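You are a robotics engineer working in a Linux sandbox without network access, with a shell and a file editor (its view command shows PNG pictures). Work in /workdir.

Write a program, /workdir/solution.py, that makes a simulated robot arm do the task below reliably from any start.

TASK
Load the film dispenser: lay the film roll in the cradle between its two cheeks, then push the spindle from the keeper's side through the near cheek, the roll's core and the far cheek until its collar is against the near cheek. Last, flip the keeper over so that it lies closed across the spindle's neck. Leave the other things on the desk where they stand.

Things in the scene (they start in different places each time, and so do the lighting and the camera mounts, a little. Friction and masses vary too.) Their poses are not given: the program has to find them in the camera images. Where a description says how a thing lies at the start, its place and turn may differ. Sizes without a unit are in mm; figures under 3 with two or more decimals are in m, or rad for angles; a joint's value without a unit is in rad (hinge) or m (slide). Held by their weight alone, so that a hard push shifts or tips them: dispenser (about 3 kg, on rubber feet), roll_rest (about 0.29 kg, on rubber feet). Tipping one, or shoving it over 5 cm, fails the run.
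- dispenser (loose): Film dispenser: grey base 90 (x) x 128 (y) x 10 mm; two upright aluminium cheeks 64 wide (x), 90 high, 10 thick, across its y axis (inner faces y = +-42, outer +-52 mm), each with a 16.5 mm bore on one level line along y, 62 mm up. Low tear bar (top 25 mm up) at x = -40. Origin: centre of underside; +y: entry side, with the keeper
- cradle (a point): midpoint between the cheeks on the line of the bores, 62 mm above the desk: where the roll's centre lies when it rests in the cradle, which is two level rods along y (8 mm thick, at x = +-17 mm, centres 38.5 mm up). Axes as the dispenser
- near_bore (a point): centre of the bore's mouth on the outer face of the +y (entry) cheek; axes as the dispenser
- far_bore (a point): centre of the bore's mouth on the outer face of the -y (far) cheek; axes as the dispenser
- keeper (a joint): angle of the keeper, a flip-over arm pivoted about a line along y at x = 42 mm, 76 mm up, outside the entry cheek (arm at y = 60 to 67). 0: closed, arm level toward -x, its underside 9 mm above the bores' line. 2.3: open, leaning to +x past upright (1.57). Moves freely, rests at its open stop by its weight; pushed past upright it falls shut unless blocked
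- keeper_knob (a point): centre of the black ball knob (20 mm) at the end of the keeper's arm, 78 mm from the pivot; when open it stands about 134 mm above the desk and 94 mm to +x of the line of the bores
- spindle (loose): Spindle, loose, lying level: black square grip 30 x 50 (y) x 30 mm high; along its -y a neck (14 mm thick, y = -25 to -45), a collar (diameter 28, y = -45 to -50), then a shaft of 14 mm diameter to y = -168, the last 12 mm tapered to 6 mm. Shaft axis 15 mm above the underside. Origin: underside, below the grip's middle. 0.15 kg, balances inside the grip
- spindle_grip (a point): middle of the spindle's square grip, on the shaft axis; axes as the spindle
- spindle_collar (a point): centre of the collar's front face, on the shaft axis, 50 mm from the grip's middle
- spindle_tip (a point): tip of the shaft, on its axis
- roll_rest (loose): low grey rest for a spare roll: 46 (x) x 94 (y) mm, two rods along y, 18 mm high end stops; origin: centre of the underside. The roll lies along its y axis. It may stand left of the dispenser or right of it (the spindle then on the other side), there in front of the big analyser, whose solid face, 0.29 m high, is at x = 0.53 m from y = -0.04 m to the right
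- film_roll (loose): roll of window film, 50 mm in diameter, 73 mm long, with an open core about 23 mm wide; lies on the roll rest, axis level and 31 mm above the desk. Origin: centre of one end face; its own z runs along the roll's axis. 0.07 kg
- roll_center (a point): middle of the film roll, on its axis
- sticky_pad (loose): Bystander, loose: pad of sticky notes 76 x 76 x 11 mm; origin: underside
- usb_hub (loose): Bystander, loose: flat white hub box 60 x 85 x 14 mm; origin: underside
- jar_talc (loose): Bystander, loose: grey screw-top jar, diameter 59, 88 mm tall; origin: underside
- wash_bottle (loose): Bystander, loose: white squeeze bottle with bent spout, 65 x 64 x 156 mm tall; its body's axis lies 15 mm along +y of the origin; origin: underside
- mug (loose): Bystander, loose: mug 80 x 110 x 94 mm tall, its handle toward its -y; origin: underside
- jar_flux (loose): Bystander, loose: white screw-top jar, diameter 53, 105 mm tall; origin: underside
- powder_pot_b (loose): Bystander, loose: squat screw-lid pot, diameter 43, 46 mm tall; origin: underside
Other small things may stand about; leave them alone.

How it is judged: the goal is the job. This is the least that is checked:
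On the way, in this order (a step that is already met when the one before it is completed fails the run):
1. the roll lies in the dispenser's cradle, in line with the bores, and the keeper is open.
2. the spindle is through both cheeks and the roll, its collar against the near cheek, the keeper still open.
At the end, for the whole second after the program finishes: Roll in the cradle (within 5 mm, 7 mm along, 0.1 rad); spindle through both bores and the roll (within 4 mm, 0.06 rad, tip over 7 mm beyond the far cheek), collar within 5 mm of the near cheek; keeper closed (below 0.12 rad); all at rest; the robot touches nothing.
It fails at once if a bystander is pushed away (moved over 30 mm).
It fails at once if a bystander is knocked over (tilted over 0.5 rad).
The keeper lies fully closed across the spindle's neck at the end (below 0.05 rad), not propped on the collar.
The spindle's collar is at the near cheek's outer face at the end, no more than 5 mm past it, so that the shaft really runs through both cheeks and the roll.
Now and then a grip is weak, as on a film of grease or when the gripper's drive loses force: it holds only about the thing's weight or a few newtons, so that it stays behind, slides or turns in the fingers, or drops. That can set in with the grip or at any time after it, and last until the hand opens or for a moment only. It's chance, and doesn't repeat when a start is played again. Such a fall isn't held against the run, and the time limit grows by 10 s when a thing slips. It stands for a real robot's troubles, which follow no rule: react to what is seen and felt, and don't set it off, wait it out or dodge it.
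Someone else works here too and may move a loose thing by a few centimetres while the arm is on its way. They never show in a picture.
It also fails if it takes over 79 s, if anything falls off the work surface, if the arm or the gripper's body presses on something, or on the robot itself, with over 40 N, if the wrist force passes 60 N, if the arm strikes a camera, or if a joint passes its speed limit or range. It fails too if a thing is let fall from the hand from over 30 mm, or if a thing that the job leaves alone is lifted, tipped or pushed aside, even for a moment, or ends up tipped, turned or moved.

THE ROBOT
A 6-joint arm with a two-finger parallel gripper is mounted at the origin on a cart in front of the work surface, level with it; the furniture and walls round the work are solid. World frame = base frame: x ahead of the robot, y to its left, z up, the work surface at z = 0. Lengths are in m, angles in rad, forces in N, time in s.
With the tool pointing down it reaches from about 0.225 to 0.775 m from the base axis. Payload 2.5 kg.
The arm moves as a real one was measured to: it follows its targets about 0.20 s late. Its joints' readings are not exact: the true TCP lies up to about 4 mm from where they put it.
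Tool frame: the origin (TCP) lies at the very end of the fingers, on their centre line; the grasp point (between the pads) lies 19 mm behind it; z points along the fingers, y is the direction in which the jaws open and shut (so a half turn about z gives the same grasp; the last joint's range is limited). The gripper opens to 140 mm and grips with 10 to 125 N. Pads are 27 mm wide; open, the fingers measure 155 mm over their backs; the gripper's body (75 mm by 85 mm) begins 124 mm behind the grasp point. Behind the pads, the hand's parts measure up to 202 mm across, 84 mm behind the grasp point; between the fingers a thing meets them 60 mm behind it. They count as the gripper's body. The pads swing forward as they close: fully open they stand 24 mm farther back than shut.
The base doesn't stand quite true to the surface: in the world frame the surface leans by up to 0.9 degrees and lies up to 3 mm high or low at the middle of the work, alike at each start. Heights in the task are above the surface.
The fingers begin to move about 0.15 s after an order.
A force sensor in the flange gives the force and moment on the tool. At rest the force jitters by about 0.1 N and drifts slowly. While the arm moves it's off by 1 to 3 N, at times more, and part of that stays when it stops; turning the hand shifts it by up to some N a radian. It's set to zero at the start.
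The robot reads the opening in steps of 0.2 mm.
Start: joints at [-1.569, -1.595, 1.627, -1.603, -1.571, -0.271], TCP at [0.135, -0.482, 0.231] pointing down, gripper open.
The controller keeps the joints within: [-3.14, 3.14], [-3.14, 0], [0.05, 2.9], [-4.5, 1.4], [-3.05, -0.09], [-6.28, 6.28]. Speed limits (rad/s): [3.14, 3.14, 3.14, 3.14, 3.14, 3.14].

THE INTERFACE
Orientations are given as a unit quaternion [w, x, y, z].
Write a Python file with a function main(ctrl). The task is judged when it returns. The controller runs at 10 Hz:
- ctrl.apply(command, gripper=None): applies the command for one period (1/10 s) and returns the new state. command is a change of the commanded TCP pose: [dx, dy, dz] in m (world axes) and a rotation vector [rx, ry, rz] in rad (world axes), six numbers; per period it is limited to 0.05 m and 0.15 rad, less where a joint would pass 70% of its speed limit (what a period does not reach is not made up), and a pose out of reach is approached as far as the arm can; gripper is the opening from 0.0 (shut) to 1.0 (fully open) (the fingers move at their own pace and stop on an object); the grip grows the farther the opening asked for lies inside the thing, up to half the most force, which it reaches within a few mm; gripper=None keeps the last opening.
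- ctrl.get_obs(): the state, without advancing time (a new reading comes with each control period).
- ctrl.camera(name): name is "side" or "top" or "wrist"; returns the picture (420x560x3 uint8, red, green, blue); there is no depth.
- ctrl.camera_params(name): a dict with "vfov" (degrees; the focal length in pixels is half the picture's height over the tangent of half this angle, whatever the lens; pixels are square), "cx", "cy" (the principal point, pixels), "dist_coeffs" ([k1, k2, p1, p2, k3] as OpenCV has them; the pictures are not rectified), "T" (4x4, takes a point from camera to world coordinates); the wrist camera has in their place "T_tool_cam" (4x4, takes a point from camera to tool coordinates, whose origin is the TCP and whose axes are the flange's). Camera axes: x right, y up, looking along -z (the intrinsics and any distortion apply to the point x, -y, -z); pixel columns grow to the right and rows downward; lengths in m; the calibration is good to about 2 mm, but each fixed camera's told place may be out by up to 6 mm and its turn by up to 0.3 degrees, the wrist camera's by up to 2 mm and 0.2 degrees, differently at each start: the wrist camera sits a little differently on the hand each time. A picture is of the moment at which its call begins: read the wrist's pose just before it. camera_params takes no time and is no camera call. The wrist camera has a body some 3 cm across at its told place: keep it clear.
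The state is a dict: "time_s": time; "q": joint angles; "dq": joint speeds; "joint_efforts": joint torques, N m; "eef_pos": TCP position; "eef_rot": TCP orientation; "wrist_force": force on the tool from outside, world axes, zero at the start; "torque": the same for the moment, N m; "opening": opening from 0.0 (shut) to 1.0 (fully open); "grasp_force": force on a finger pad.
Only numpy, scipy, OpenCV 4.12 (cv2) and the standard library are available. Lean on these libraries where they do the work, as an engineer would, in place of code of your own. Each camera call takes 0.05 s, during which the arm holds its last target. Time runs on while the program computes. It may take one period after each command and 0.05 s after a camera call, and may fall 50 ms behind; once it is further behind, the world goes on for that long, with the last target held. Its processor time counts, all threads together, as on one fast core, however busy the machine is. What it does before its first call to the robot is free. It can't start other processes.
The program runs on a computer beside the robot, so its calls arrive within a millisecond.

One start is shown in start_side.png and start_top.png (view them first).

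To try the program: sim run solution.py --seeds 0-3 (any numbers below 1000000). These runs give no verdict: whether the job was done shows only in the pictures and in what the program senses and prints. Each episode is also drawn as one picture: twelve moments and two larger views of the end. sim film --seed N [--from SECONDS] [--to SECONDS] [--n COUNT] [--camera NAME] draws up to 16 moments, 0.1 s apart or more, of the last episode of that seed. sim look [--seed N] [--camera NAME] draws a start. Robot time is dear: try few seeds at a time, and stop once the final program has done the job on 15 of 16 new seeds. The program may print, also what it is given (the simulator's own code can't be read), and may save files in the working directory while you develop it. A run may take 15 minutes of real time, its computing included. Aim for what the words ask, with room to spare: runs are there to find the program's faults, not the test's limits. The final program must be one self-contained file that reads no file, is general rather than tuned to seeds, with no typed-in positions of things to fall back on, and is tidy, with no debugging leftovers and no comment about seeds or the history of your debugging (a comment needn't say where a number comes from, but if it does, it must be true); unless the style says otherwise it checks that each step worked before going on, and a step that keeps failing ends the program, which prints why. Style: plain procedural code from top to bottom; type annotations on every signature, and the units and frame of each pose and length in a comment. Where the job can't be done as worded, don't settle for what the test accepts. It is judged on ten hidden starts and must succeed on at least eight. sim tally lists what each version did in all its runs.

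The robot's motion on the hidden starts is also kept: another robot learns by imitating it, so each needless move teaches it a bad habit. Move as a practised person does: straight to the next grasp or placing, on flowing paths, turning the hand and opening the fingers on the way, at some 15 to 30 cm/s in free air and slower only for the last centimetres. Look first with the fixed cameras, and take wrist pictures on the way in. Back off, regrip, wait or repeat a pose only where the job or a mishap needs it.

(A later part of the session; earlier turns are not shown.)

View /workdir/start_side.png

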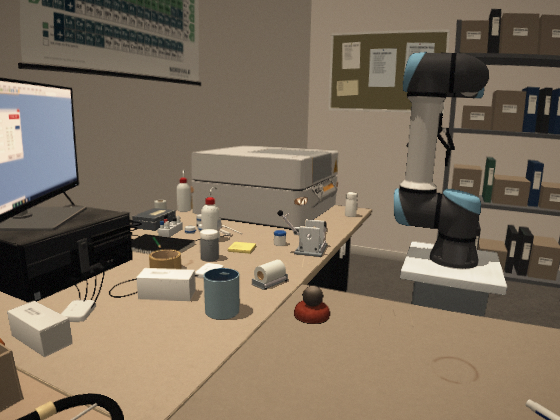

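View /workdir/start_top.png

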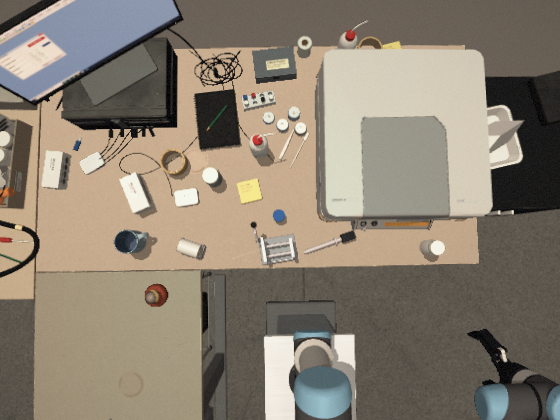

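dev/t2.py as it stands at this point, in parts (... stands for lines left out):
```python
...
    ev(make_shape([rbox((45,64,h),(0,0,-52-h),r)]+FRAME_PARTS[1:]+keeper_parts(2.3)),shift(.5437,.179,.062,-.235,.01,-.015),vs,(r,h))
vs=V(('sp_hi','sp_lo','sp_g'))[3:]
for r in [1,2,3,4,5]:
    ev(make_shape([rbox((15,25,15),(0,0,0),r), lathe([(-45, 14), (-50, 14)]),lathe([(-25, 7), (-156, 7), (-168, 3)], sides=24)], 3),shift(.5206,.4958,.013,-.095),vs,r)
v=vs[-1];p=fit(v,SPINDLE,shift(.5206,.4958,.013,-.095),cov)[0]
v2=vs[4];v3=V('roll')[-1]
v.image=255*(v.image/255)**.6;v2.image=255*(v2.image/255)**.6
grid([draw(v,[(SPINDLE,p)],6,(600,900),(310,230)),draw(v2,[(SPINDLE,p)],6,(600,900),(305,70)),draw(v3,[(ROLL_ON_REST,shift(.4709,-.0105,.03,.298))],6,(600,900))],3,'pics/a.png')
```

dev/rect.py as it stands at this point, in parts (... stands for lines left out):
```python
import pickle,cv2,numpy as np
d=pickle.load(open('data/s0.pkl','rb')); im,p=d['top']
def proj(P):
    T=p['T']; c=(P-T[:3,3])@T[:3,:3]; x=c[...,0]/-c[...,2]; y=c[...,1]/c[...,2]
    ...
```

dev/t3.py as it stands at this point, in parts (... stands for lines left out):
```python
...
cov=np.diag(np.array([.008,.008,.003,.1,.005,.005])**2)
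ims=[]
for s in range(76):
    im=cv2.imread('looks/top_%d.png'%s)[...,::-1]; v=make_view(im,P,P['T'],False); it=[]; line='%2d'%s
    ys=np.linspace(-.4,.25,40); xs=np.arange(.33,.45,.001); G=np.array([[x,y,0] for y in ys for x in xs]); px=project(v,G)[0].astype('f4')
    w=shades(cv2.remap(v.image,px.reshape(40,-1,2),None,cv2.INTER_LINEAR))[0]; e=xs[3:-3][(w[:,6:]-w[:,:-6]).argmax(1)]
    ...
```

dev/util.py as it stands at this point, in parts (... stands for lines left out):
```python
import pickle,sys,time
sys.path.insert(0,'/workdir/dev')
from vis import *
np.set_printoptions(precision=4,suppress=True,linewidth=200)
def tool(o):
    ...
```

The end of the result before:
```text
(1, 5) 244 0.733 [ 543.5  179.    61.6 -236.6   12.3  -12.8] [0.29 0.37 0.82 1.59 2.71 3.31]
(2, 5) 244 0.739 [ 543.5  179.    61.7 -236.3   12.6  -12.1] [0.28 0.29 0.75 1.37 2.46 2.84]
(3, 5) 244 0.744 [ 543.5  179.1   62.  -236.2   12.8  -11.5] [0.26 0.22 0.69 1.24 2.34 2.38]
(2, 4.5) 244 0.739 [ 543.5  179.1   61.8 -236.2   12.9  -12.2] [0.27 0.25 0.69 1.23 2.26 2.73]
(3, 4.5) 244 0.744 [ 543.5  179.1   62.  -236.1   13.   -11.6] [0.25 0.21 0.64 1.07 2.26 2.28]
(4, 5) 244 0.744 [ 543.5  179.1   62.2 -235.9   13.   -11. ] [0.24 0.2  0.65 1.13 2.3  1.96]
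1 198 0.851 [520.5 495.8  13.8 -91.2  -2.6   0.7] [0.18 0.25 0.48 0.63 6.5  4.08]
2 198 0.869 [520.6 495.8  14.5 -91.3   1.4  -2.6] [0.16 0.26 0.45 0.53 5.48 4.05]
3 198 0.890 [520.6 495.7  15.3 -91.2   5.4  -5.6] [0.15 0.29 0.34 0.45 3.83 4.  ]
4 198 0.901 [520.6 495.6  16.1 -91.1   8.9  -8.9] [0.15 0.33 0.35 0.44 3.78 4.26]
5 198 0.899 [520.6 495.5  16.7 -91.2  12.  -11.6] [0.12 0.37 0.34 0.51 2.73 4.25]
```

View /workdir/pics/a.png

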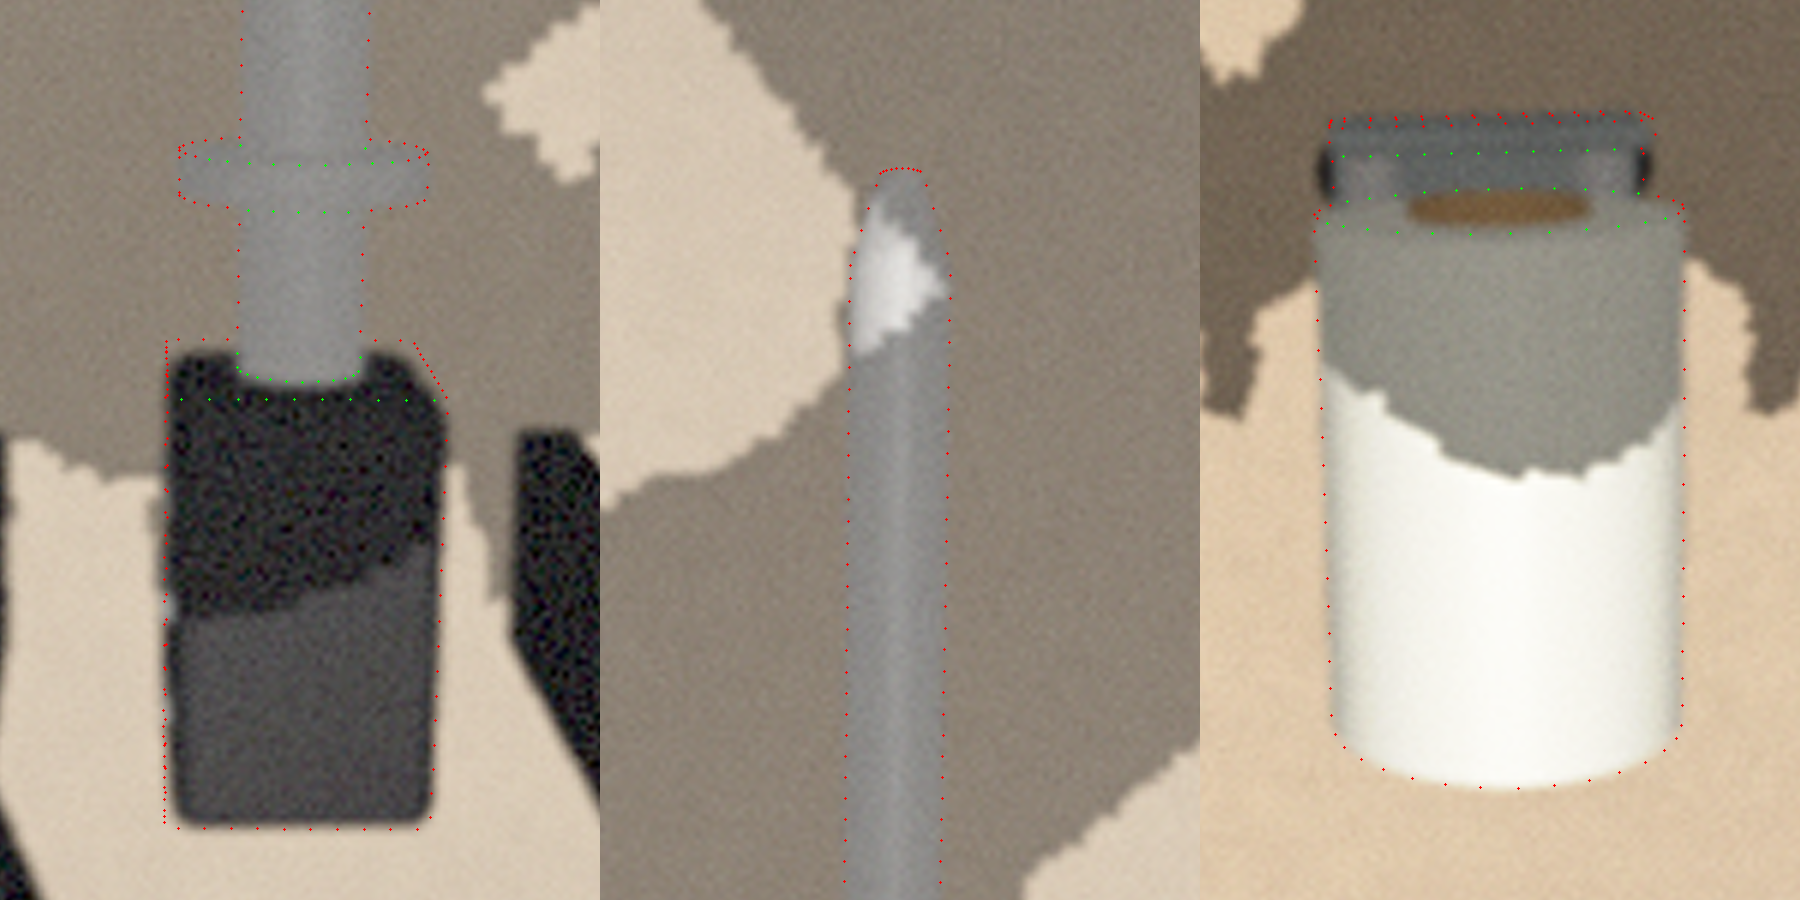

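```bash
cd /workdir; python3 - <<'E'
s=open('dev/vis.py').read()
head='''"""Load the film dispenser: roll into the cradle, spindle through it, keeper shut.

The things are found in the top camera's picture, then followed in the wrist camera's by fitting
their edges. The hand moves on splines that are checked for clearance and follow those estimates.

Conventions. A pose is [x, y, z, yaw, pitch, roll] in m and rad: turns about z, then x, then y.
Every thing's axis is its frame's y, with z up. The frames' origins are
  dispenser: on the line of the bores, midway between the cheeks (+y: the keeper's side);
  roll:      its centre;
  spindle:   the middle of its grip (the tip lies along -y);
  hand:      the TCP, with z back along the fingers, x across the jaws and the camera toward -y.
"""
'''
s=head+s
s=s.replace("from scipy.spatial import ConvexHull","from scipy.interpolate import BSpline\nfrom scipy.spatial import ConvexHull")
s=s.replace('''def lathe(''','''def rounded(half: Sequence[float], radius: float) -> Array:
    """Corners of a centred box with rounded edges, from its half sizes (mm, the thing's frame)."""
    ball = lathe([(radius * np.sin(a), radius * np.cos(a)) for a in np.radians([-90, -60, -30, 0, 30, 60, 90])],
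                 sides=12, phase=0)
    return (box(*[(radius - h, h - radius) for h in half])[:, None] + ball.round(6)).reshape(-1, 3)


def lathe(''',1)
s=s.replace("sides: int = 16) -> Array:","sides: int = 16,\n          phase: float = 0.5) -> Array:").replace("np.arange(sides) + 0.5","np.arange(sides) + phase")
s=s.replace("box((-45, 45), (-64, 64), (-59.5, -53.5))","rounded((45, 64, 4.5), 3) - [0, 0, 56.5]").replace("box((-15, 15), (-25, 25), (-15, 15))","rounded((15, 25, 15), 4)")
s=s.replace('''DISPENSER = make_shape(FRAME_PARTS + keeper_parts(2.3))
''','''DISPENSER = make_shape(FRAME_PARTS + keeper_parts(2.3))
KEEPER_OPEN = make_shape(keeper_parts(2.3), 2)
KEEPER_SHUT = make_shape(keeper_parts(0.0), 2)
BARE_DISPENSER = make_shape(FRAME_PARTS)
''')
s=s.replace('''sides=24)], 3)
''','''sides=24)], 3)
TALC_JAR = make_shape([upright(lathe([(-88, 29.5), (0, 29.5)], sides=32))])
FLUX_JAR = make_shape([upright(lathe([(-105, 26.5), (0, 26.5)], sides=32))])
MUG = make_shape([upright(lathe([(-94, 40), (0, 40)], sides=32)), box((-6, 6), (-70, -38), (-70, -20))])
''')
s=s.replace("responses[1, k] = responses[0, k] // 2 + 100 * np.maximum(warm, 0)","responses[1, k] = np.maximum(30 * np.abs(bright) + 100 * warm, 70 * np.abs(bright))")
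s=s.replace("responses[1, k + 8] = responses[0, k] // 2 + 100 * np.maximum(-warm, 0)","responses[1, k + 8] = np.maximum(30 * np.abs(bright) - 100 * warm, 70 * np.abs(bright))")
s=s.replace("(bright < 0.6), 0.5, 1.0)","(np.abs(bright) < 0.6), 0.5, 0.9)")
open('dev/part1.py','w').write(s)
E
cat > dev/part2.py <<'E'


# ---------------------------------------------------------------- the scene


@dataclass
class Thing:
    """What is known of a loose thing."""
    name: str
    shape: Shape
    pose: Array           # m, rad; world frame, or the hand's frame while it is held
    cov: Array            # 6x6 covariance of the pose
    width: float = 0.0    # m, between the pads
    seen: float = -np.inf  # s, when the wrist camera last saw it
    slipped: bool = False


@dataclass
class Robot:
    """The arm's state and what it knows of the scene."""
    ctrl: Any
    obs: dict
    target: Array   # commanded hand pose (m, rad; world frame)
    opening: float  # commanded opening, m
    things: dict[str, Thing] = field(default_factory=dict)
    bystanders: list[Array] = field(default_factory=list)  # prisms, see obstacles()
    held: Thing | None = None
    last_picture: float = -np.inf  # s


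def spread(xy: float, z: float, yaw: float, tilt: float) -> Array:
    """Covariance of a pose from its standard deviations (m, rad)."""
    return np.diag(np.square([xy, xy, z, yaw, tilt, tilt]))


TOOL_IN_HAND = np.array([[0.0, -1, 0, 0], [-1, 0, 0, 0], [0, 0, -1, 0], [0, 0, 0, 1]])
DESK = (0.38, 0.72, -0.46, 0.62)  # m, world frame: the x and y span of the desk that the arm works on
ANALYSER = np.array([0.83, -0.39, 0.0, 0.30, 0.35, 0.0, 0.29])  # a prism, see obstacles()
ALL_YAWS = np.arange(-np.pi, np.pi, 0.06)
HALF_YAWS = np.arange(-np.pi / 2, np.pi / 2, 0.1)
ROUGH = spread(0.008, 0.003, 0.08, 0.008)  # doubt in a pose that a search has found
SEEN, SURE = 0.58, 0.70  # share of an outline that must lie on edges to accept it, and to look no further


def top_view(robot: Robot) -> View:
    """A picture from the top camera, in the world frame."""
    params = robot.ctrl.camera_params("top")
    return make_view(robot.ctrl.camera("top"), params, params["T"], False)


def find(view: View, shape: Shape, span: Sequence[float], height: float, yaws: Array) -> tuple[Array, float]:
    """Best pose of a shape in the top view, and its support; span (x, x, y, y) and height in m, world frame."""
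    bounds = np.linspace(span[2], span[3], int((span[3] - span[2]) / 0.55) + 2)
    fits = [fit(view, shape, pose, ROUGH, reaches=(3, 2))
            for low, high in zip(bounds, bounds[1:])
            for pose in search(view, shape, shift((span[0] + span[1]) / 2, (low + high) / 2, height),
                               ((span[1] - span[0]) / 2, (high - low) / 2), yaws, 0.0035, 4)]
    pose, _, support, _ = max(fits, key=lambda result: result[2])
    return np.r_[pose[:2], height, pose[3], 0, 0], support


def find_bystanders(view: View) -> list[Array]:
    """Prisms (see obstacles()) round the bystanders that are tall enough to be in the hand's way."""
    prisms = []
    for shape, radius, height, span, yaws in ((TALC_JAR, 0.030, 0.088, (0.4, 0.9, 0.1, 0.62), [0.0]),
                                              (FLUX_JAR, 0.027, 0.105, (0.4, 0.54, -0.62, -0.2), [0.0]),
                                              (MUG, 0.040, 0.094, (0.4, 0.7, 0.45, 0.85), ALL_YAWS[::3])):
        pose, support = find(view, shape, span, height, np.array(yaws))
        if support > 0.5:
            prisms.append(np.array([*pose[:2], 0, 0, 0, radius, height]))
            if shape is MUG:
                prisms.append(np.array([*compose(pose, shift(y=-0.05))[:2], pose[3], 0, 0.014, 0.008, 0.085]))
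    # The wash bottle is known by its red cap; its spout may point any way.
    places = np.mgrid[0.55:0.9:0.008, -0.04:0.5:0.008, 0.14:0.15].reshape(3, -1).T
    colours = cv2.remap(view.image, project(view, places)[0][None].astype(np.float32), None, cv2.INTER_LINEAR)[0]
    redness = colours[:, 0] / (colours[:, 1:].max(axis=1) + 20)
    if redness.max() > 1.6:
        prisms.append(np.array([*places[redness.argmax(), :2], 0, 0, 0, 0.06, 0.16]))
    return prisms


def survey(robot: Robot) -> None:
    """Find everything in one picture from the top camera."""
    view = top_view(robot)
    for name, shape, sought, height, yaws, width in (
            ("dispenser", DISPENSER, DISPENSER, 0.062, np.arange(-0.75, 0.76, 0.075), 0.0),
            ("roll", ROLL, ROLL_ON_REST, 0.031, HALF_YAWS, 0.05),
            ("spindle", SPINDLE, SPINDLE, 0.015, ALL_YAWS, 0.03)):
        pose, support = find(view, sought, DESK, height, yaws)
        if support < 0.5:
            raise Failure(f"the {name} is not to be seen")
        robot.things[name] = Thing(name, shape, pose, ROUGH, width)
    robot.bystanders = find_bystanders(view)


def world_pose(robot: Robot, thing: Thing) -> Array:
    """Where a thing is now (m, rad; world frame), held or not."""
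    return compose(hand_pose(robot), thing.pose) if thing is robot.held else thing.pose


def covers_of(robot: Robot, thing: Thing) -> list[tuple[Shape, Array]]:
    """The other things near enough to hide part of this one, with their world poses."""
    here = world_pose(robot, thing)
    others = [(other.shape, world_pose(robot, other)) for other in robot.things.values() if other is not thing]
    return [(shape, pose) for shape, pose in others if np.linalg.norm(pose[:2] - here[:2]) < 0.33]


def evidence(result: tuple[Array, Array, float, float]) -> float:
    """How much of a fit's outline (m) lies on edges beyond what clutter would give."""
    return (result[2] - 0.4) * result[3]


def track(robot: Robot, view: View, thing: Thing, reach: float = 0.06, turn: float = 0.4) -> None:
    """Update a lying thing from a wrist view, searching `reach` (m) and `turn` (rad) round it if it has moved."""
    covers = covers_of(robot, thing)
    cov = thing.cov + spread(0.0004, 0.0002, 0.002, 0.0005)
    best = fit(view, thing.shape, thing.pose, cov, covers)
    if best[2] < SURE and (best[3] > 0.15 or reach > 0.06):
        cell = 0.006 * (view.camera[2, 3] - thing.pose[2])
        loose = cov + spread(0.008, 0.0005, 0.06, 0.0)
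        for pose in search(view, thing.shape, thing.pose, (reach, reach),
                           thing.pose[3] + np.arange(-turn, turn + 0.01, 0.08), cell, 2, covers):
            other = fit(view, thing.shape, pose, loose, covers, (4, 3))
            if evidence(other) > max(1.25 * evidence(best), 0.04):
                best = other
    if best[2] > SEEN and best[3] > 0.15:
        thing.pose, thing.cov, thing.seen = best[0], best[1], robot.obs["time_s"]


def track_held(robot: Robot, view: View) -> None:
    """Update the held thing's pose in the hand from a wrist view, allowing for a slip."""
    thing, to_hand = robot.held, inverse(hand_pose(robot))
    view = replace(view, camera=matrix(to_hand) @ view.camera)
    covers = [(shape, compose(to_hand, pose)) for shape, pose in covers_of(robot, thing)]
    best = fit(view, thing.shape, thing.pose, thing.cov + spread(0.0001, 0.0, 0.0005, 0.0), covers, (4, 3))
    loose = thing.cov + np.diag(np.square([0, 0.006, 0.006, 0, 0.08, 0]))
    slips = [shift()]
    if best[2] < SEEN:
        slips += [shift(pitch=a) for a in (-0.2, 0.2, 0.45)] + [shift(y=0.009), shift(z=-0.012)]
    other = max((fit(view, thing.shape, thing.pose + slip, loose, covers) for slip in slips), key=evidence)
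    if other[2] > max(best[2] + 0.06, SEEN) and np.linalg.norm((other[0] - thing.pose) * POSE_SCALE) > 0.003:
        best, thing.slipped = other, True
    if best[2] > SEEN:
        thing.pose, thing.cov, thing.seen = best[0], best[1], robot.obs["time_s"]


def wrist_view(robot: Robot) -> View:
    """A picture from the wrist camera, in the world frame."""
    robot.obs, params = robot.ctrl.get_obs(), robot.ctrl.camera_params("wrist")
    robot.last_picture = robot.obs["time_s"]
    image = robot.ctrl.camera("wrist")
    return make_view(image, params, matrix(hand_pose(robot)) @ TOOL_IN_HAND @ params["T_tool_cam"], True)


def glance(robot: Robot, things: Sequence[Thing]) -> None:
    """Every other period, update the held thing and those of `things` that are near the hand."""
    near = [thing for thing in things if np.linalg.norm(thing.pose[:2] - hand_pose(robot)[:2]) < thing.sight]
    if robot.obs["time_s"] - robot.last_picture < 0.2 or not (near or robot.held):
        return
    view = wrist_view(robot)
    if robot.held:
        track_held(robot, view)
    for thing in near:
        track(robot, view, thing)


# ---------------------------------------------------------------- clearance


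def obstacles(robot: Robot) -> Array:
    """Upright prisms to keep clear of, one a row: x, y, yaw, two half sizes, rounding, top (m, rad; world frame)."""
    dispenser = robot.things["dispenser"].pose
    # x, y, half sizes and top of the base, the cheeks and the open keeper (m, the dispenser's frame)
    parts = [(0, 0, 0.045, 0.064, -0.037), (0, -0.047, 0.032, 0.005, 0.028), (0, 0.047, 0.032, 0.005, 0.028),
             (0.045, 0.055, 0.015, 0.015, 0.036), (0.082, 0.0635, 0.022, 0.010, 0.082)]
    prisms = [np.array([*compose(dispenser, shift(x, y))[:2], dispenser[3], a, b, 0, dispenser[2] + top])
              for x, y, a, b, top in parts]
    return np.array(prisms + robot.bystanders + [ANALYSER])


def hand_points(opening: float, held: Thing | None = None, grip: Array | None = None) -> Array:
    """Points on the outside of the hand and of what it holds at the pose `grip` (m, rad; hand frame)."""
    half = opening / 2 / MM
    levels = [(half + 8, 14, 0), (half + 8, 14, 35), (half + 32, 14, 72), (half + 32, 19, 95),
              (max(half + 14, 63), 19, 140), (68, 19, 170), (45, 42, 200), (45, 45, 260)]
    points = [box((-x, x), (-y, 0, y), (z,)) * MM for x, y, z in levels]
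    points.append(box((0, 32), (-85, -52), (207, 240)) * MM)
    if held:
        t = matrix(held.pose if grip is None else grip)
        if held.name == "roll":
            body = lathe([(y, 25) for y in (-36.5, 0, 36.5)], sides=8, phase=0)
        else:
            body = np.vstack([box((-15, 15), (-50, 25), (-15,)), box((-7, 7), np.arange(-168, -50, 20), (-7,))])
        points.append(body * MM @ t[:3, :3].T + t[:3, 3])
    return np.vstack(points)


def clearance(poses: Array, points: Array, prisms: Array) -> Array:
    """Least distance (m) from the hand's points to the prisms, for each hand pose (m, rad; world frame)."""
    world = np.einsum("nij,pj->npi", Rotation.from_euler("ZXY", poses[:, 3:]).as_matrix(), points) + poses[:, None, :3]
    x, y, yaw, half_x, half_y, rounding, top = prisms.T
    dx, dy = world[..., :1] - x, world[..., 1:2] - y
    a = np.abs(dx * np.cos(yaw) + dy * np.sin(yaw)) - half_x
    b = np.abs(dy * np.cos(yaw) - dx * np.sin(yaw)) - half_y
    side = np.hypot(np.maximum(a, 0), np.maximum(b, 0)) + np.minimum(np.maximum(a, b), 0) - rounding
    return np.maximum(side, world[..., 2:] - top).min(axis=(1, 2))


# ---------------------------------------------------------------- motion

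POSE_SCALE = np.array([1, 1, 1, 0.22, 0.22, 0.22])  # m of path that one m, or one rad, counts as
CRUISE = 0.28       # m/s
ACCELERATION = 0.6  # m/s^2
BUMP = 12.0         # N of unexpected force that stops a move


class Failure(Exception):
    """A step has kept failing; the message says why."""


def hand_pose(robot: Robot) -> Array:
    """The measured hand pose (m, rad; world frame), its yaw on the same turn as the commanded one."""
    tool = np.eye(4)
    tool[:3, :3] = Rotation.from_quat(robot.obs["eef_rot"], scalar_first=True).as_matrix()
    tool[:3, 3] = robot.obs["eef_pos"]
    return same_turn(vector(tool @ TOOL_IN_HAND.T), robot.target[3])


def same_turn(pose: Array, yaw: float) -> Array:
    """The same pose (m, rad; any frame) with its yaw within half a turn of `yaw`."""
    return np.r_[pose[:3], yaw + wrap(pose[3] - yaw), pose[4:]]


def step(robot: Robot, pose: Array | None = None) -> None:
    """Spend one period going toward a hand pose (m, rad; world frame), within the controller's limits."""
    change = np.zeros(6) if pose is None else pose - robot.target
    travel, turn = np.linalg.norm(change[:3]), np.linalg.norm(change[3:])
    change /= max(1.0, travel / 0.048, turn / 0.145, (turn + travel / np.hypot(*robot.target[:2])) / 0.21)
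    old, new = (Rotation.from_euler("ZXY", p[3:]) for p in (robot.target, robot.target + change))
    robot.obs = robot.ctrl.apply(np.r_[change[:3], (new * old.inv()).as_rotvec()], robot.opening / 0.14)
    robot.target = robot.target + change


def settle(robot: Robot, tolerance: float) -> None:
    """Wait until the arm has caught up with its target to within `tolerance` (m)."""
    for _ in range(6):
        if np.linalg.norm((hand_pose(robot) - robot.target) * POSE_SCALE) < tolerance:
            return
        step(robot)


def halt(robot: Robot) -> None:
    """Stop where the arm is, instead of where it was heading."""
    step(robot, hand_pose(robot))
    step(robot)


def holding(robot: Robot) -> bool:
    """Whether the held thing is still between the pads."""
    return robot.obs["opening"] * 0.14 > robot.held.width - 0.007


def blend(count: int, samples: int) -> Array:
    """Weights (samples, count) that make a quadratic spline of `count` control poses."""
    knots = np.r_[0, 0, np.linspace(0, 1, count - 1), 1, 1]
    return BSpline.design_matrix(np.linspace(0, 1, samples), knots, 2).toarray()


def follow(robot: Robot, route: Callable[[], Array], speeds: Sequence[float], watch: Sequence[Thing] = (),
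           opening: Callable[[float], float] | None = None, end_speed: float = 0.0, gate: float = 0.0) -> str:
    """Move along the spline of route(), whose hand poses (m, rad; world frame) follow the watched things.

    speeds: limit at each control pose (m/s); opening: the opening (m) for the way gone (m). With a
    gate (m), the last of the watched things must be in sight by that distance from the end.
    Returns "done", or why it stopped: "bumped", "dropped", "slipped" or "unseen".
    """
    controls = route()
    weights = blend(len(controls), 200)
    lengths = np.linalg.norm(np.diff(weights @ controls, axis=0) * POSE_SCALE, axis=1) + 1e-9
    way = np.r_[0, np.cumsum(lengths)]
    limit = np.r_[0.03, (weights @ speeds)[1:-1], max(end_speed, 0.01)] ** 2
    speed = np.sqrt((limit + 2 * ACCELERATION * np.abs(way[:, None] - way)).min(axis=1))
    times = np.r_[0, np.cumsum(2 * lengths / (speed[1:] + speed[:-1]))]
    clock, before, period, force = 0.0, robot.obs["time_s"], 0.1, robot.obs["wrist_force"]
    while clock < times[-1] or np.abs(robot.target - controls[-1]).max() > 1e-6:
        # A changed estimate is taken up gradually, and the hand goes on only once most of it is.
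        change = route() - controls
        behind = np.linalg.norm(change * POSE_SCALE, axis=1).max()
        controls = controls + change / max(1.0, behind / 0.012)
        urgent = way[-1] - np.interp(clock, times, way) < gate + 0.05
        clock += period * (np.clip(2 - behind / 0.008, 0, 1) if urgent else 1)
        gone = np.interp(clock, times, way)
        if opening:
            robot.opening = opening(gone)
        step(robot, np.array([np.interp(clock, times, column) for column in (weights @ controls).T]))
        period, before = np.clip(robot.obs["time_s"] - before, 0.1, 0.125), robot.obs["time_s"]
        if np.linalg.norm(robot.obs["wrist_force"] - force) > BUMP:
            halt(robot)
            return "bumped"
        force = 0.9 * force + 0.1 * robot.obs["wrist_force"]
        if robot.held and not holding(robot):
            return "dropped"
        if clock < times[-1]:
            glance(robot, watch)
        if robot.held and abs(robot.held.pose[4]) > 0.35 and watch:
            return "slipped"
        if gate and way[-1] - gone < gate:
            if robot.obs["time_s"] - watch[-1].seen > 0.8:
                return "unseen"
            gate = 0.0
    return "done"


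def along(pose: Array, **offset: float) -> Array:
    """A pose (m, rad; world frame) moved along its own axes by the offsets (m)."""
    return same_turn(compose(pose, shift(**offset)), pose[3])


def line(robot: Robot, goal: Array, speed: float) -> str:
    """Move straight to a hand pose (m, rad; world frame) at up to `speed` (m/s)."""
    controls = np.linspace(robot.target, goal, 3)
    return follow(robot, lambda: controls, [speed] * 3)


def plan_arc(robot: Robot, arrival: Callable[[], Array], rise: float, height: float,
             opening: float) -> Callable[[], Array]:
    """The shortest clear arc that leaves `rise` (m) along the fingers and ends with the poses of arrival().

    height: the least height to travel at (m, world frame); opening: of the fingers on the way (m).
    Returns the route: four control poses and then those of arrival() (m, rad; world frame).
    """
    start, planned = robot.target, arrival()

    def route(yaw: float, lift: float, bulge: float, phase: float) -> Array:
        end = np.array([same_turn(pose, yaw) for pose in arrival()])
        top = height + lift
        off = along(start, z=rise)
        up = along(start, z=max(rise + 0.03 * (rise > 0), top - start[2]))
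        end[0] = along(end[0], z=max(0.0, top - end[0, 2]))
        middle = np.r_[(up[:3] + end[0, :3]) / 2, up[3:] + phase * (end[0, 3:] - up[3:])] - shift(x=bulge)
        return np.vstack([start, off, up, middle, end])

    # The last joint stays in its range while the yaw is within these bounds.
    azimuth = np.arctan2(planned[-1, 1], planned[-1, 0])
    yaws = [yaw for yaw in planned[-1, 3] + 2 * np.pi * np.arange(-1, 2)
            if azimuth - 4.6 < yaw < azimuth + 7.0 and abs(yaw - start[3]) < 4.3]
    options = sorted(product(yaws, (0.0, 0.03, 0.07, 0.12), (0.0, 0.04, 0.1), (0.5, 0.2, 0.8)),
                     key=lambda o: 0.15 * abs(o[0] - start[3]) + 2 * o[1] + o[2] + 0.05 * abs(o[3] - 0.5))
    points, prisms = hand_points(opening, robot.held), obstacles(robot)
    weights = blend(4 + len(planned), 12 * (2 + len(planned)) + 1)[12:49]
    best, best_margin = options[0], -np.inf
    for option in options:
        path = weights @ route(*option)
        gaps = clearance(path, points, prisms)
        way = np.r_[0, np.cumsum(np.linalg.norm(np.diff(path[:, :3], axis=0), axis=1))]
        wanted = np.minimum(0.02, np.minimum(gaps[0] + 0.1 * way, gaps[-1] + 0.1 * (way[-1] - way)) - 0.003)
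        margin = (gaps - wanted).min()
        if margin > best_margin + 0.001:
            best, best_margin = option, margin
        if margin >= 0:
            break
    return lambda: route(*best)


# ---------------------------------------------------------------- picking up

ATTEMPTS = 4
GRIP_AHEAD = 0.005  # m from the middle of the spindle's grip toward its tip, near where it balances


def grasp_pose(thing: Thing, lean: float) -> Array:
    """Hand pose (m, rad; world frame) that grips a thing, leaning by `lean` (rad) about its axis."""
    if thing.name == "roll":
        ahead, depth = 0.0, 0.016 - 0.016 * abs(lean)
    else:
        ahead, depth = GRIP_AHEAD, 0.0115 - 0.021 * abs(lean)
    return compose(np.r_[thing.pose[:5], lean], shift(y=-ahead, z=-depth))


def choose_lean(robot: Robot, thing: Thing, opening: float) -> float:
    """The least lean (rad) with which the hand, at this opening (m), is clear of its neighbours."""
    leans = sorted(np.arange(-8, 9) * 0.05, key=abs)
    poses = np.array([along(grasp_pose(thing, lean), z=z) for lean in leans for z in (0.0, 0.04)])
    gaps = clearance(poses, hand_points(opening), obstacles(robot)).reshape(-1, 2).min(axis=1)
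    return leans[int(np.argmax(np.minimum(gaps, 0.008) - 0.002 * np.abs(leans)))]


def squeeze(robot: Robot, thing: Thing) -> bool:
    """Close the fingers on a thing; False if they do not get a firm hold of it."""
    robot.opening = thing.width - 0.012
    for _ in range(5):
        step(robot)
        if robot.obs["grasp_force"] > 30:
            break
    if robot.obs["grasp_force"] < 30 or abs(robot.obs["opening"] * 0.14 - thing.width) > 0.007:
        return False
    # The pads centre the thing and turn it square to them.
    grip = compose(inverse(hand_pose(robot)), thing.pose)
    thing.pose = shift(y=grip[1], z=grip[2], pitch=grip[4])
    thing.cov = np.diag(np.square([0.002, 0.001, 0.0003, 0.01, 0.002, 0.03]))
    thing.slipped, robot.held = False, thing
    track_held(robot, wrist_view(robot))
    return True


def release(robot: Robot, opening: float) -> None:
    """Open the fingers to `opening` (m) and wait until they are off what they held."""
    if robot.held:
        thing = robot.held
        thing.pose, thing.cov, robot.held = world_pose(robot, thing), spread(0.002, 0.002, 0.02, 0.02), None
    robot.opening = opening
    for _ in range(6):
        step(robot)
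        if robot.obs["opening"] * 0.14 > opening - 0.008:
            break


def look_for(robot: Robot, thing: Thing) -> None:
    """Find again a thing that is not where it was thought to be."""
    print(f"looking for the {thing.name}")
    above = along(robot.target, z=max(0.0, 0.2 - robot.target[2]))
    line(robot, above, 0.2)
    turn = {"dispenser": 0.6, "roll": np.pi / 2, "spindle": np.pi}[thing.name]
    for attempt in range(ATTEMPTS):
        settle(robot, 0.001)
        thing.cov = spread(0.01, 0.008, 0.1, 0.03)
        view = wrist_view(robot)
        track(robot, view, thing, 0.12, turn)
        if thing.seen == robot.obs["time_s"]:
            return
        pose, support = find(top_view(robot), thing.shape, DESK, thing.pose[2], ALL_YAWS)
        if support > 0.65:
            thing.pose = pose
        lookout = shift(min(thing.pose[0], 0.43), thing.pose[1] + 0.06, 0.22, robot.target[3])
        line(robot, lookout, CRUISE)
    raise Failure(f"the {thing.name} cannot be found")


def pick(robot: Robot, thing: Thing, rise: float, passing: Sequence[Thing] = ()) -> None:
    """Go to a thing and grip it, first leaving `rise` (m) along the fingers and watching `passing` too."""
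    opening = thing.width + 0.016
    for _ in range(ATTEMPTS):
        if thing.name == "roll":
            thing.pose[3] = wrap(thing.pose[3], np.pi)

        def arrival() -> Array:
            grasp = grasp_pose(thing, choose_lean(robot, thing, opening))
            return np.array([along(grasp, z=z) for z in (0.13, 0.06, 0.02, 0.0)])

        leaving = robot.opening
        route = plan_arc(robot, arrival, rise, 0.14, max(opening, leaving) if rise else opening)
        outcome = follow(robot, route, [CRUISE] * 5 + [0.16, 0.08, 0.05], [*passing, thing],
                         lambda gone: leaving if gone < rise else opening, gate=0.05)
        if outcome == "done":
            settle(robot, 0.003)
            for _ in range(2):
                if squeeze(robot, thing):
                    return
                print(f"no firm hold of the {thing.name}")
                release(robot, opening)
        print(f"picking the {thing.name}: {outcome}")
        look_for(robot, thing)
        rise, passing = 0.0, ()
    raise Failure(f"the {thing.name} cannot be gripped")


def hand_for(robot: Robot, place: Array) -> Array:
    """Hand pose (m, rad; world frame), upright about the axis, that holds the held thing at `place`."""
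    return same_turn(compose(place, inverse(np.r_[robot.held.pose[:5], 0.0])), robot.target[3])


def relative(robot: Robot, thing: Thing) -> Array:
    """A thing's pose in the dispenser's frame (m, rad)."""
    return compose(inverse(robot.things["dispenser"].pose), world_pose(robot, thing))


# ---------------------------------------------------------------- the three steps


def load_roll(robot: Robot) -> None:
    """Lay the roll in the cradle."""
    roll, dispenser = robot.things["roll"], robot.things["dispenser"]

    def arrival() -> Array:
        return np.array([hand_for(robot, compose(dispenser.pose, shift(z=z))) for z in (0.105, 0.05, 0.015, 0.0005)])

    for _ in range(ATTEMPTS):
        if not robot.held:
            pick(robot, roll, 0.0)
        route = plan_arc(robot, arrival, 0.02 if robot.target[2] < 0.1 else 0.0, 0.13, roll.width)
        outcome = follow(robot, route, [CRUISE] * 4 + [0.2, 0.12, 0.07, 0.03], [dispenser], gate=0.062)
        if outcome == "unseen":
            look_for(robot, dispenser)
            continue
        settle(robot, 0.002)
        release(robot, roll.width + 0.016)
        view = wrist_view(robot)
        track(robot, view, roll)
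        place = relative(robot, roll)
        print("roll", outcome, place.round(4), roll.seen == robot.obs["time_s"])
        if outcome == "done":
            roll.pose = dispenser.pose + shift(*(matrix(dispenser.pose)[:3, 1] * place[1]))
            return
        look_for(robot, roll)
    raise Failure("the roll does not get into the cradle")


TIP = 0.168         # m from the spindle's origin to its tip
CHEEK = 0.052       # m from the dispenser's origin to a cheek's outer face
HOME_DEPTH = 0.118  # m that the tip is past the near cheek's outer face when the collar touches it


def entry_pose(robot: Robot, depth: float, dip: float) -> Array:
    """Spindle pose (m, rad; world frame) with its tip `depth` (m) into the near bore.

    It enters pitched tip down by `dip` (rad) and levels out once the taper is in.
    """
    pitch = dip * np.clip((0.03 - depth) / 0.02, 0, 1)
    return compose(compose(robot.things["dispenser"].pose, shift(y=CHEEK - 0.003, pitch=pitch)),
                   shift(y=TIP + 0.003 - depth))


def choose_dip(robot: Robot) -> float:
    """The least dip (rad) with which the spindle's grip clears the bystanders on the way into the bore."""
    dips = np.array([0.0, 0.1, 0.2, 0.28])
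    poses = np.array([hand_for(robot, entry_pose(robot, depth, dip)) for dip in dips for depth in (-0.02, 0.0, 0.01)])
    gaps = clearance(poses, hand_points(robot.held.width, robot.held), np.array(robot.bystanders + [ANALYSER]))
    return dips[int(np.argmax(np.minimum(gaps.reshape(-1, 3).min(axis=1), 0.01) - 0.002 * dips))]


def push_home(robot: Robot, depth: float, dip: float) -> str:
    """Push the held spindle in from `depth` (m), yielding sideways; returns "done" or why it stopped."""
    dispenser = robot.things["dispenser"]
    axes, give = matrix(dispenser.pose)[:3, :3], np.zeros(3)  # give: m, the dispenser's frame
    zero = robot.obs["wrist_force"]
    while depth < HOME_DEPTH + 0.004:
        # Slowly where the tip enters each bore and where the collar lands.
        depth += 0.1 * np.interp(depth, [-0.004, 0.008, 0.022, 0.074, 0.090, 0.108, 0.115],
                                 [0.03, 0.025, 0.09, 0.09, 0.03, 0.035, 0.012])
        step(robot, hand_for(robot, entry_pose(robot, depth, dip)) + shift(*axes @ give))
        reached = CHEEK + TIP - relative(robot, robot.held)[1]
        if reached < -0.002:
            zero = (zero + robot.obs["wrist_force"]) / 2
        force = (robot.obs["wrist_force"] - zero) @ axes
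        print("  push %.1f %.1f" % (depth * 1e3, reached * 1e3), force.round(1), (give * 1e3).round(2))
        if not holding(robot):
            return "dropped"
        if force[1] > (4.0 if reached > HOME_DEPTH - 0.003 else 9.0) or np.linalg.norm(force) > 25:
            step(robot, hand_pose(robot))
            return "done" if reached > HOME_DEPTH - 0.003 else "blocked"
        sideways = (force - np.clip(force, -0.8, 0.8)) * [1, 0, 1]
        give += np.clip(0.00012 * sideways, -0.0006, 0.0006)
        glance(robot, [dispenser])
    return "done"


def load_spindle(robot: Robot) -> None:
    """Push the spindle through the cheeks and the roll until its collar is against the near cheek."""
    spindle, dispenser = robot.things["spindle"], robot.things["dispenser"]
    rise = 0.045
    for _ in range(ATTEMPTS):
        if not robot.held:
            pick(robot, spindle, rise, [dispenser])
        dip = choose_dip(robot)

        def arrival() -> Array:
            back, near, end = (hand_for(robot, entry_pose(robot, depth, dip)) for depth in (-0.024, -0.018, -0.007))
            return np.array([back + shift(z=0.07), back, near, end])

        route = plan_arc(robot, arrival, 0.02 if robot.target[2] < 0.1 else 0.0, 0.13, spindle.width)
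        outcome = follow(robot, route, [CRUISE] * 5 + [0.1, 0.05, 0.03], [dispenser], end_speed=0.03, gate=0.012)
        if outcome == "done":
            outcome = push_home(robot, -0.007, dip)
        print("spindle", outcome, dip)
        if outcome == "done":
            release(robot, spindle.width + 0.02)
            view = wrist_view(robot)
            track(robot, view, dispenser)
            track(robot, view, spindle)
            print(relative(robot, spindle).round(4), spindle.seen == robot.obs["time_s"])
            return
        break
    raise Failure("the spindle does not go home")


def shut_keeper(robot: Robot) -> None:
    """Reach round the keeper's knob with the open hand and sweep it past upright with one finger."""
    dispenser = robot.things["dispenser"]
    # Hand positions (m, the dispenser's frame): up from the spindle, beside the knob, round it, across, away.
    sweep = [(0, 0.104, 0.04), (0.04, 0.108, 0.06), (0.078, 0.104, 0.06), (0.078, 0.0635, 0.06), (0.05, 0.0635, 0.06),
             (-0.012, 0.0635, 0.06), (-0.025, 0.07, 0.07), (-0.025, 0.10, 0.115)]
    start = robot.target
    controls = np.array([start] + [same_turn(compose(dispenser.pose, shift(*p)), start[3]) for p in sweep])
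    leaving = robot.opening
    outcome = follow(robot, lambda: controls, [0.2, 0.2, 0.2, 0.15, 0.12, 0.1, 0.12, 0.2, 0.2],
                     opening=lambda gone: leaving if gone < 0.03 else 0.09)
    settle(robot, 0.002)
    view = wrist_view(robot)
    tight = spread(0.001, 0.001, 0.005, 0.005)
    print("keeper", outcome, [fit(view, shape, dispenser.pose, tight)[2:] for shape in (KEEPER_OPEN, KEEPER_SHUT)])


def main(ctrl: Any) -> None:
    """Load the dispenser; if a step keeps failing, print why and stop."""
    robot = Robot(ctrl, ctrl.get_obs(), np.zeros(6), 0.14)
    robot.target = hand_pose(robot)
    try:
        survey(robot)
        load_roll(robot)
        load_spindle(robot)
        shut_keeper(robot)
        print("the dispenser is loaded")
    except Failure as failure:
        print(f"stopped: {failure}")
E
python3 - <<'E'
s=open('/workdir/dev/part1.py').read()+open('/workdir/dev/part2.py').read()
s=s.replace("from dataclasses import dataclass, field","from dataclasses import dataclass, field, replace\nfrom itertools import product")
s=s.replace("< thing.sight]","< 0.27]")
open('/workdir/solution.py','w').write(s)
E
cat > dev/wrap_tail.py <<'E'


# ======== development recorder
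import pickle, os, time
_main=main
REC={'steps':[],'pics':[],'tracks':[]}
class _C:
    def __init__(s,c): s.c=c
    def __getattr__(s,n): return getattr(s.c,n)
    def camera(s,n):
        o=s.c.get_obs(); im=s.c.camera(n); REC['pics'].append((n,o,im)); return im
_step=step
def step(robot,pose=None):
    _step(robot,pose); REC['steps'].append((robot.target.copy(),robot.opening,robot.obs,robot.held.name if robot.held else None))
_fit=fit; _last=[]
def fit(*a,**k):
    r=_fit(*a,**k); _last.append(r); return r
_track=track
def track(robot,view,thing,*a,**k):
    _last.clear(); p=thing.pose.copy(); c=thing.cov.copy(); t0=time.process_time(); _track(robot,view,thing,*a,**k)
    REC['tracks'].append(dict(pic=len(REC['pics'])-1,t=robot.obs['time_s'],name=thing.name,held=False,prior=p,cov=c,pose=thing.pose.copy(),ok=thing.seen==robot.obs['time_s'],fits=[(r[0],r[2],r[3]) for r in _last],ms=time.process_time()-t0,covers=[(o.name,world_pose(robot,o)) for o in robot.things.values() if o is not thing]))
_th=track_held
def track_held(robot,view,*a):
    thing=robot.held;_last.clear(); p=thing.pose.copy(); c=thing.cov.copy(); t0=time.process_time(); _th(robot,view,*a)
    REC['tracks'].append(dict(pic=len(REC['pics'])-1,t=robot.obs['time_s'],name=thing.name,held=True,prior=p,cov=c,pose=thing.pose.copy(),ok=thing.seen==robot.obs['time_s'],fits=[(r[0],r[2],r[3]) for r in _last],ms=time.process_time()-t0,hand=hand_pose(robot),covers=[(o.name,world_pose(robot,o)) for o in robot.things.values() if o is not thing]))
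_survey=survey
def survey(robot):
    _survey(robot); REC['survey']={k:t.pose.copy() for k,t in robot.things.items()}; REC['by']=robot.bystanders
def main(ctrl):
    np.set_printoptions(precision=4,suppress=True,linewidth=160)
    try: _main(_C(ctrl))
    finally:
        REC['par']={n:ctrl.camera_params(n) for n in('top','wrist','side')}
        k=0
        while True:
            try: f=open('/workdir/data/run%d.pkl'%k,'xb'); break
            except FileExistsError: k+=1
        print('record',k); pickle.dump(REC,f); f.close()
E
cat > dev/go.sh <<'E'
cd /workdir; cat solution.py dev/wrap_tail.py > dev/rec.py; sim run dev/rec.py --seeds $1
E
sed -i 's/from vis import \*/sys.path.insert(0,"\/workdir")\nfrom solution import */' dev/util.py
cat > dev/t4.py <<'E'
from util import *
d=pickle.load(open('data/s0.pkl','rb')); P=d['top'][1]
class C:
    def camera(s,n): return s.im
    def camera_params(s,n): return P
ims=[]
for s in range(76):
    c=C(); c.im=cv2.imread('looks/top_%d.png'%s)[...,::-1].copy(); r=Robot(c,{},np.zeros(6),.14); t0=time.process_time(); survey(r)
    print(s,'%.2f'%(time.process_time()-t0),*[t.pose[[0,1,3]].round(3) for t in r.things.values()],len(r.bystanders),r.bystanders[3][2].round(2),r.bystanders[-1][:2])
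E
OPENBLAS_NUM_THREADS=1 python3 dev/t4.py
```

```text
0 1.02 [ 0.544  0.176 -0.243] [ 0.471 -0.013  0.285] [ 0.523  0.491 -0.101] 5 -0.27 [0.814 0.176]
1 1.03 [0.603 0.085 0.342] [ 0.593  0.392 -0.094] [ 0.51  -0.136  0.132] 5 -0.58 [0.87 0.2 ]
2 1.00 [ 0.49   0.082 -0.165] [ 0.52   0.41  -0.016] [ 0.471 -0.095 -0.236] 5 0.06 [0.774 0.152]
3 1.01 [0.502 0.176 0.116] [ 0.462 -0.043 -0.053] [ 0.554  0.336 -2.758] 5 -0.05 [0.766 0.144]
4 0.99 [ 0.529  0.192 -0.169] [ 0.431 -0.014 -0.029] [0.441 0.28  3.075] 5 -0.01 [0.758 0.176]
5 1.00 [ 0.576  0.127 -0.067] [ 0.498 -0.119 -0.043] [0.437 0.358 1.26 ] 5 0.42 [0.758 0.208]
6 1.04 [ 0.506  0.111 -0.045] [ 0.524  0.458 -0.399] [ 0.446 -0.269  2.483] 5 0.71 [0.798 0.176]
7 1.03 [ 0.492  0.079 -0.092] [ 0.508  0.352 -0.167] [ 0.518 -0.152  2.851] 5 0.11 [0.782 0.168]
8 1.02 [0.54  0.095 0.247] [ 0.492 -0.202 -0.215] [ 0.467  0.41  -0.555] 5 0.08 [0.79  0.176]
9 1.03 [0.507 0.114 0.202] [ 0.515  0.474 -0.404] [ 0.452 -0.121 -0.417] 5 -0.44 [0.814 0.16 ]
10 1.00 [ 0.512  0.085 -0.091] [ 0.551  0.416 -0.008] [ 0.454 -0.279 -3.088] 5 0.09 [0.83 0.2 ]
11 1.01 [ 0.513  0.102 -0.238] [ 0.473 -0.143  0.12 ] [ 0.533  0.308 -1.374] 5 0.31 [0.75  0.192]
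12 1.00 [ 0.537  0.111 -0.166] [ 0.55   0.405 -0.34 ] [ 0.488 -0.365 -2.51 ] 5 -0.54 [0.798 0.216]
13 1.02 [ 0.596  0.114 -0.068] [ 0.513 -0.172 -0.317] [ 0.574  0.295 -0.845] 5 0.04 [0.822 0.152]
14 1.01 [0.478 0.083 0.298] [0.45  0.438 0.135] [ 0.471 -0.336 -3.111] 5 0.42 [0.71 0.2 ]
15 1.05 [ 0.543  0.09  -0.211] [ 0.469 -0.152  0.052] [ 0.653  0.324 -2.224] 5 -0.47 [0.838 0.152]
16 1.04 [0.542 0.051 0.196] [ 0.478 -0.129 -0.23 ] [0.525 0.382 0.458] 5 -0.03 [0.806 0.192]
17 1.07 [0.563 0.074 0.   ] [ 0.525  0.432 -0.303] [ 0.506 -0.074 -0.328] 5 -0.13 [0.83 0.16]
18 1.10 [ 0.481  0.162 -0.193] [0.495 0.472 0.333] [ 0.467 -0.395  3.046] 5 0.49 [0.79  0.176]
19 1.16 [ 0.519  0.136 -0.192] [ 0.538  0.436 -0.051] [ 0.46  -0.086 -0.422] 5 0.16 [0.758 0.176]
20 1.05 [0.504 0.09  0.08 ] [ 0.49   0.401 -0.139] [ 0.465 -0.109 -0.717] 5 0.1 [0.774 0.144]
21 1.04 [ 0.537  0.087 -0.222] [ 0.445 -0.173  0.36 ] [ 0.469  0.205 -2.466] 5 -0.6 [0.75  0.184]
22 1.03 [0.483 0.054 0.125] [ 0.536  0.421 -0.027] [ 0.422 -0.183  2.677] 5 -0.32 [0.742 0.184]
23 1.02 [ 0.495  0.118 -0.212] [ 0.517  0.417 -0.346] [ 0.44  -0.035  0.117] 5 -0.44 [0.79  0.232]
24 1.03 [0.53  0.178 0.057] [ 0.481 -0.031  0.362] [ 0.619  0.368 -2.407] 5 -0.3 [0.838 0.168]
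25 1.02 [ 0.541  0.17  -0.047] [ 0.491  0.006 -0.128] [0.472 0.404 0.443] 5 -0.24 [0.798 0.16 ]
26 1.00 [0.501 0.103 0.182] [0.507 0.458 0.369] [ 0.436 -0.178 -0.175] 5 0.39 [0.758 0.184]
27 1.02 [ 0.517  0.152 -0.083] [0.531 0.468 0.271] [ 0.459 -0.046  0.121] 5 -0.38 [0.734 0.176]
28 1.04 [ 0.564  0.169 -0.205] [ 0.479 -0.115  0.264] [ 0.532  0.325 -2.11 ] 5 0.67 [0.846 0.192]
29 1.05 [ 0.458  0.104 -0.093] [ 0.422 -0.107  0.372] [ 0.461  0.373 -0.689] 5 -0.23 [0.758 0.184]
30 1.00 [0.519 0.064 0.09 ] [ 0.47  -0.18   0.293] [0.616 0.392 0.114] 5 -0.48 [0.79  0.128]
31 1.04 [0.536 0.109 0.028] [0.476 0.452 0.172] [ 0.447 -0.344 -3.06 ] 5 0.47 [0.814 0.184]
32 1.01 [ 0.477  0.096 -0.053] [ 0.438 -0.155  0.083] [ 0.663  0.285 -2.04 ] 5 0.25 [0.79 0.2 ]
33 1.05 [ 0.536  0.082 -0.086] [ 0.473 -0.178 -0.277] [0.49  0.446 0.752] 5 0.27 [0.766 0.168]
34 1.02 [0.498 0.069 0.174] [0.552 0.384 0.244] [ 0.515 -0.135  0.132] 5 0.07 [0.758 0.2  ]
35 1.03 [0.568 0.081 0.318] [0.552 0.411 0.368] [ 0.447 -0.167 -0.461] 5 0.54 [0.75  0.192]
36 1.09 [ 0.47   0.095 -0.004] [0.497 0.432 0.132] [ 0.459 -0.257 -0.994] 5 0.37 [0.758 0.16 ]
37 1.08 [0.528 0.207 0.158] [ 0.431 -0.012 -0.225] [ 0.486  0.367 -1.786] 5 0.09 [0.79 0.16]
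38 1.02 [0.549 0.081 0.135] [0.522 0.448 0.176] [ 0.426 -0.398  2.726] 5 0.47 [0.75 0.16]
39 1.07 [ 0.477  0.146 -0.054] [ 0.497  0.449 -0.206] [ 0.496 -0.286 -1.464] 5 0.72 [0.806 0.176]
40 1.03 [ 0.516  0.083 -0.234] [0.538 0.392 0.08 ] [ 0.416 -0.327  2.582] 5 -0.44 [0.798 0.176]
41 1.18 [0.58  0.083 0.24 ] [ 0.538  0.388 -0.135] [ 0.446 -0.339 -2.838] 4 -0.38 [0.4906 0.5701]
42 1.10 [0.504 0.127 0.139] [0.529 0.472 0.085] [ 0.471 -0.254 -2.62 ] 5 -0.43 [0.79  0.192]
43 1.06 [0.514 0.089 0.28 ] [ 0.48   0.468 -0.148] [ 0.468 -0.185 -0.4  ] 5 -0.15 [0.79  0.184]
44 1.09 [0.529 0.046 0.345] [ 0.494 -0.129  0.357] [ 0.527  0.31  -3.142] 5 0.34 [0.798 0.152]
45 1.06 [0.529 0.122 0.251] [ 0.46  -0.104  0.195] [ 0.543  0.27  -3.013] 5 -0.15 [0.782 0.216]
46 1.08 [0.579 0.058 0.145] [ 0.484 -0.109  0.245] [ 0.479  0.289 -2.415] 5 -0.62 [0.774 0.168]
47 1.09 [ 0.53   0.17  -0.149] [0.494 0.459 0.075] [ 0.519 -0.277 -2.755] 5 0.33 [0.83 0.16]
48 1.04 [0.526 0.131 0.189] [ 0.468 -0.141  0.009] [0.507 0.318 3.145] 5 0.35 [0.75  0.192]
49 1.28 [0.497 0.08  0.25 ] [0.492 0.429 0.057] [ 0.476 -0.162 -1.037] 5 0.33 [0.758 0.12 ]
50 1.07 [0.56  0.133 0.319] [ 0.556  0.408 -0.139] [ 0.489 -0.205 -2.76 ] 5 -0.18 [0.774 0.176]
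51 1.16 [ 0.567  0.106 -0.134] [ 0.46  -0.075 -0.29 ] [0.453 0.556 0.005] 5 0.44 [0.758 0.216]
52 1.17 [ 0.522  0.121 -0.24 ] [ 0.455 -0.086 -0.294] [ 0.46   0.487 -0.267] 5 -0.11 [0.734 0.184]
53 1.13 [ 0.577  0.117 -0.065] [ 0.498 -0.115  0.124] [ 0.492  0.304 -2.597] 5 -0.35 [0.79  0.168]
54 1.09 [ 0.474  0.127 -0.092] [0.538 0.438 0.207] [ 0.479 -0.342 -2.501] 5 0.28 [0.75  0.176]
55 1.17 [ 0.576  0.105 -0.093] [ 0.485 -0.176 -0.332] [ 0.544  0.358 -2.449] 5 -0.27 [0.766 0.208]
56 1.15 [0.499 0.134 0.21 ] [0.456 0.507 0.327] [ 0.441 -0.074 -0.046] 5 0.5 [0.75  0.248]
57 1.10 [0.476 0.031 0.119] [ 0.437 -0.205  0.15 ] [ 0.638  0.217 -2.273] 5 0.69 [0.782 0.128]
58 1.12 [ 0.539  0.13  -0.137] [ 0.494 -0.131  0.336] [ 0.605  0.336 -2.187] 5 0.33 [0.798 0.2  ]
59 1.14 [ 0.482  0.157 -0.015] [ 0.451  0.43  -0.283] [ 0.453 -0.151 -3.025] 5 -0.25 [0.766 0.224]
60 1.09 [0.58  0.078 0.074] [ 0.497 -0.139 -0.079] [ 0.535  0.459 -0.973] 5 -0.04 [0.758 0.16 ]
61 1.07 [0.538 0.084 0.197] [0.58  0.414 0.073] [ 0.461 -0.064  0.303] 5 -0.44 [0.734 0.16 ]
62 1.03 [ 0.497  0.089 -0.079] [ 0.522  0.395 -0.23 ] [ 0.487 -0.061 -0.402] 5 0.07 [0.806 0.192]
63 1.02 [0.516 0.089 0.048] [ 0.494  0.363 -0.243] [ 0.478 -0.147  0.133] 5 -2.94 [0.742 0.176]
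64 1.02 [ 0.559  0.183 -0.061] [ 0.445 -0.059  0.154] [0.447 0.464 0.333] 5 -0.47 [0.734 0.232]
65 0.99 [ 0.472  0.173 -0.105] [0.516 0.488 0.359] [ 0.432 -0.131 -0.464] 5 -0.17 [0.798 0.152]
66 1.02 [0.483 0.117 0.129] [ 0.477  0.403 -0.269] [ 0.437 -0.18   2.866] 5 0.27 [0.75  0.168]
67 1.03 [ 0.506  0.066 -0.078] [0.515 0.409 0.245] [ 0.483 -0.2    0.134] 5 0.15 [0.79  0.152]
68 1.01 [0.49  0.149 0.099] [ 0.41  -0.137  0.34 ] [0.445 0.391 0.843] 5 -0.19 [0.75  0.184]
69 1.01 [0.471 0.108 0.198] [0.488 0.432 0.376] [ 0.465 -0.313 -2.999] 5 0.15 [0.75  0.184]
70 1.02 [0.5   0.158 0.31 ] [ 0.516  0.454 -0.272] [ 0.429 -0.267  3.01 ] 5 -0.28 [0.806 0.2  ]
71 1.00 [0.553 0.072 0.12 ] [ 0.491 -0.138 -0.146] [ 0.56   0.354 -0.254] 5 0.04 [0.798 0.168]
72 1.02 [ 0.547  0.105 -0.189] [0.513 0.481 0.141] [ 0.492 -0.169 -0.472] 5 0.06 [0.774 0.168]
73 1.04 [0.534 0.2   0.329] [ 0.468 -0.048 -0.026] [0.429 0.355 2.866] 5 -0.53 [0.798 0.184]
74 1.01 [0.574 0.066 0.159] [0.547 0.37  0.093] [ 0.43  -0.098  0.135] 5 0.09 [0.774 0.128]
75 1.05 [0.475 0.061 0.151] [ 0.52   0.439 -0.383] [ 0.471 -0.185  2.992] 5 0.69 [0.718 0.176]
```

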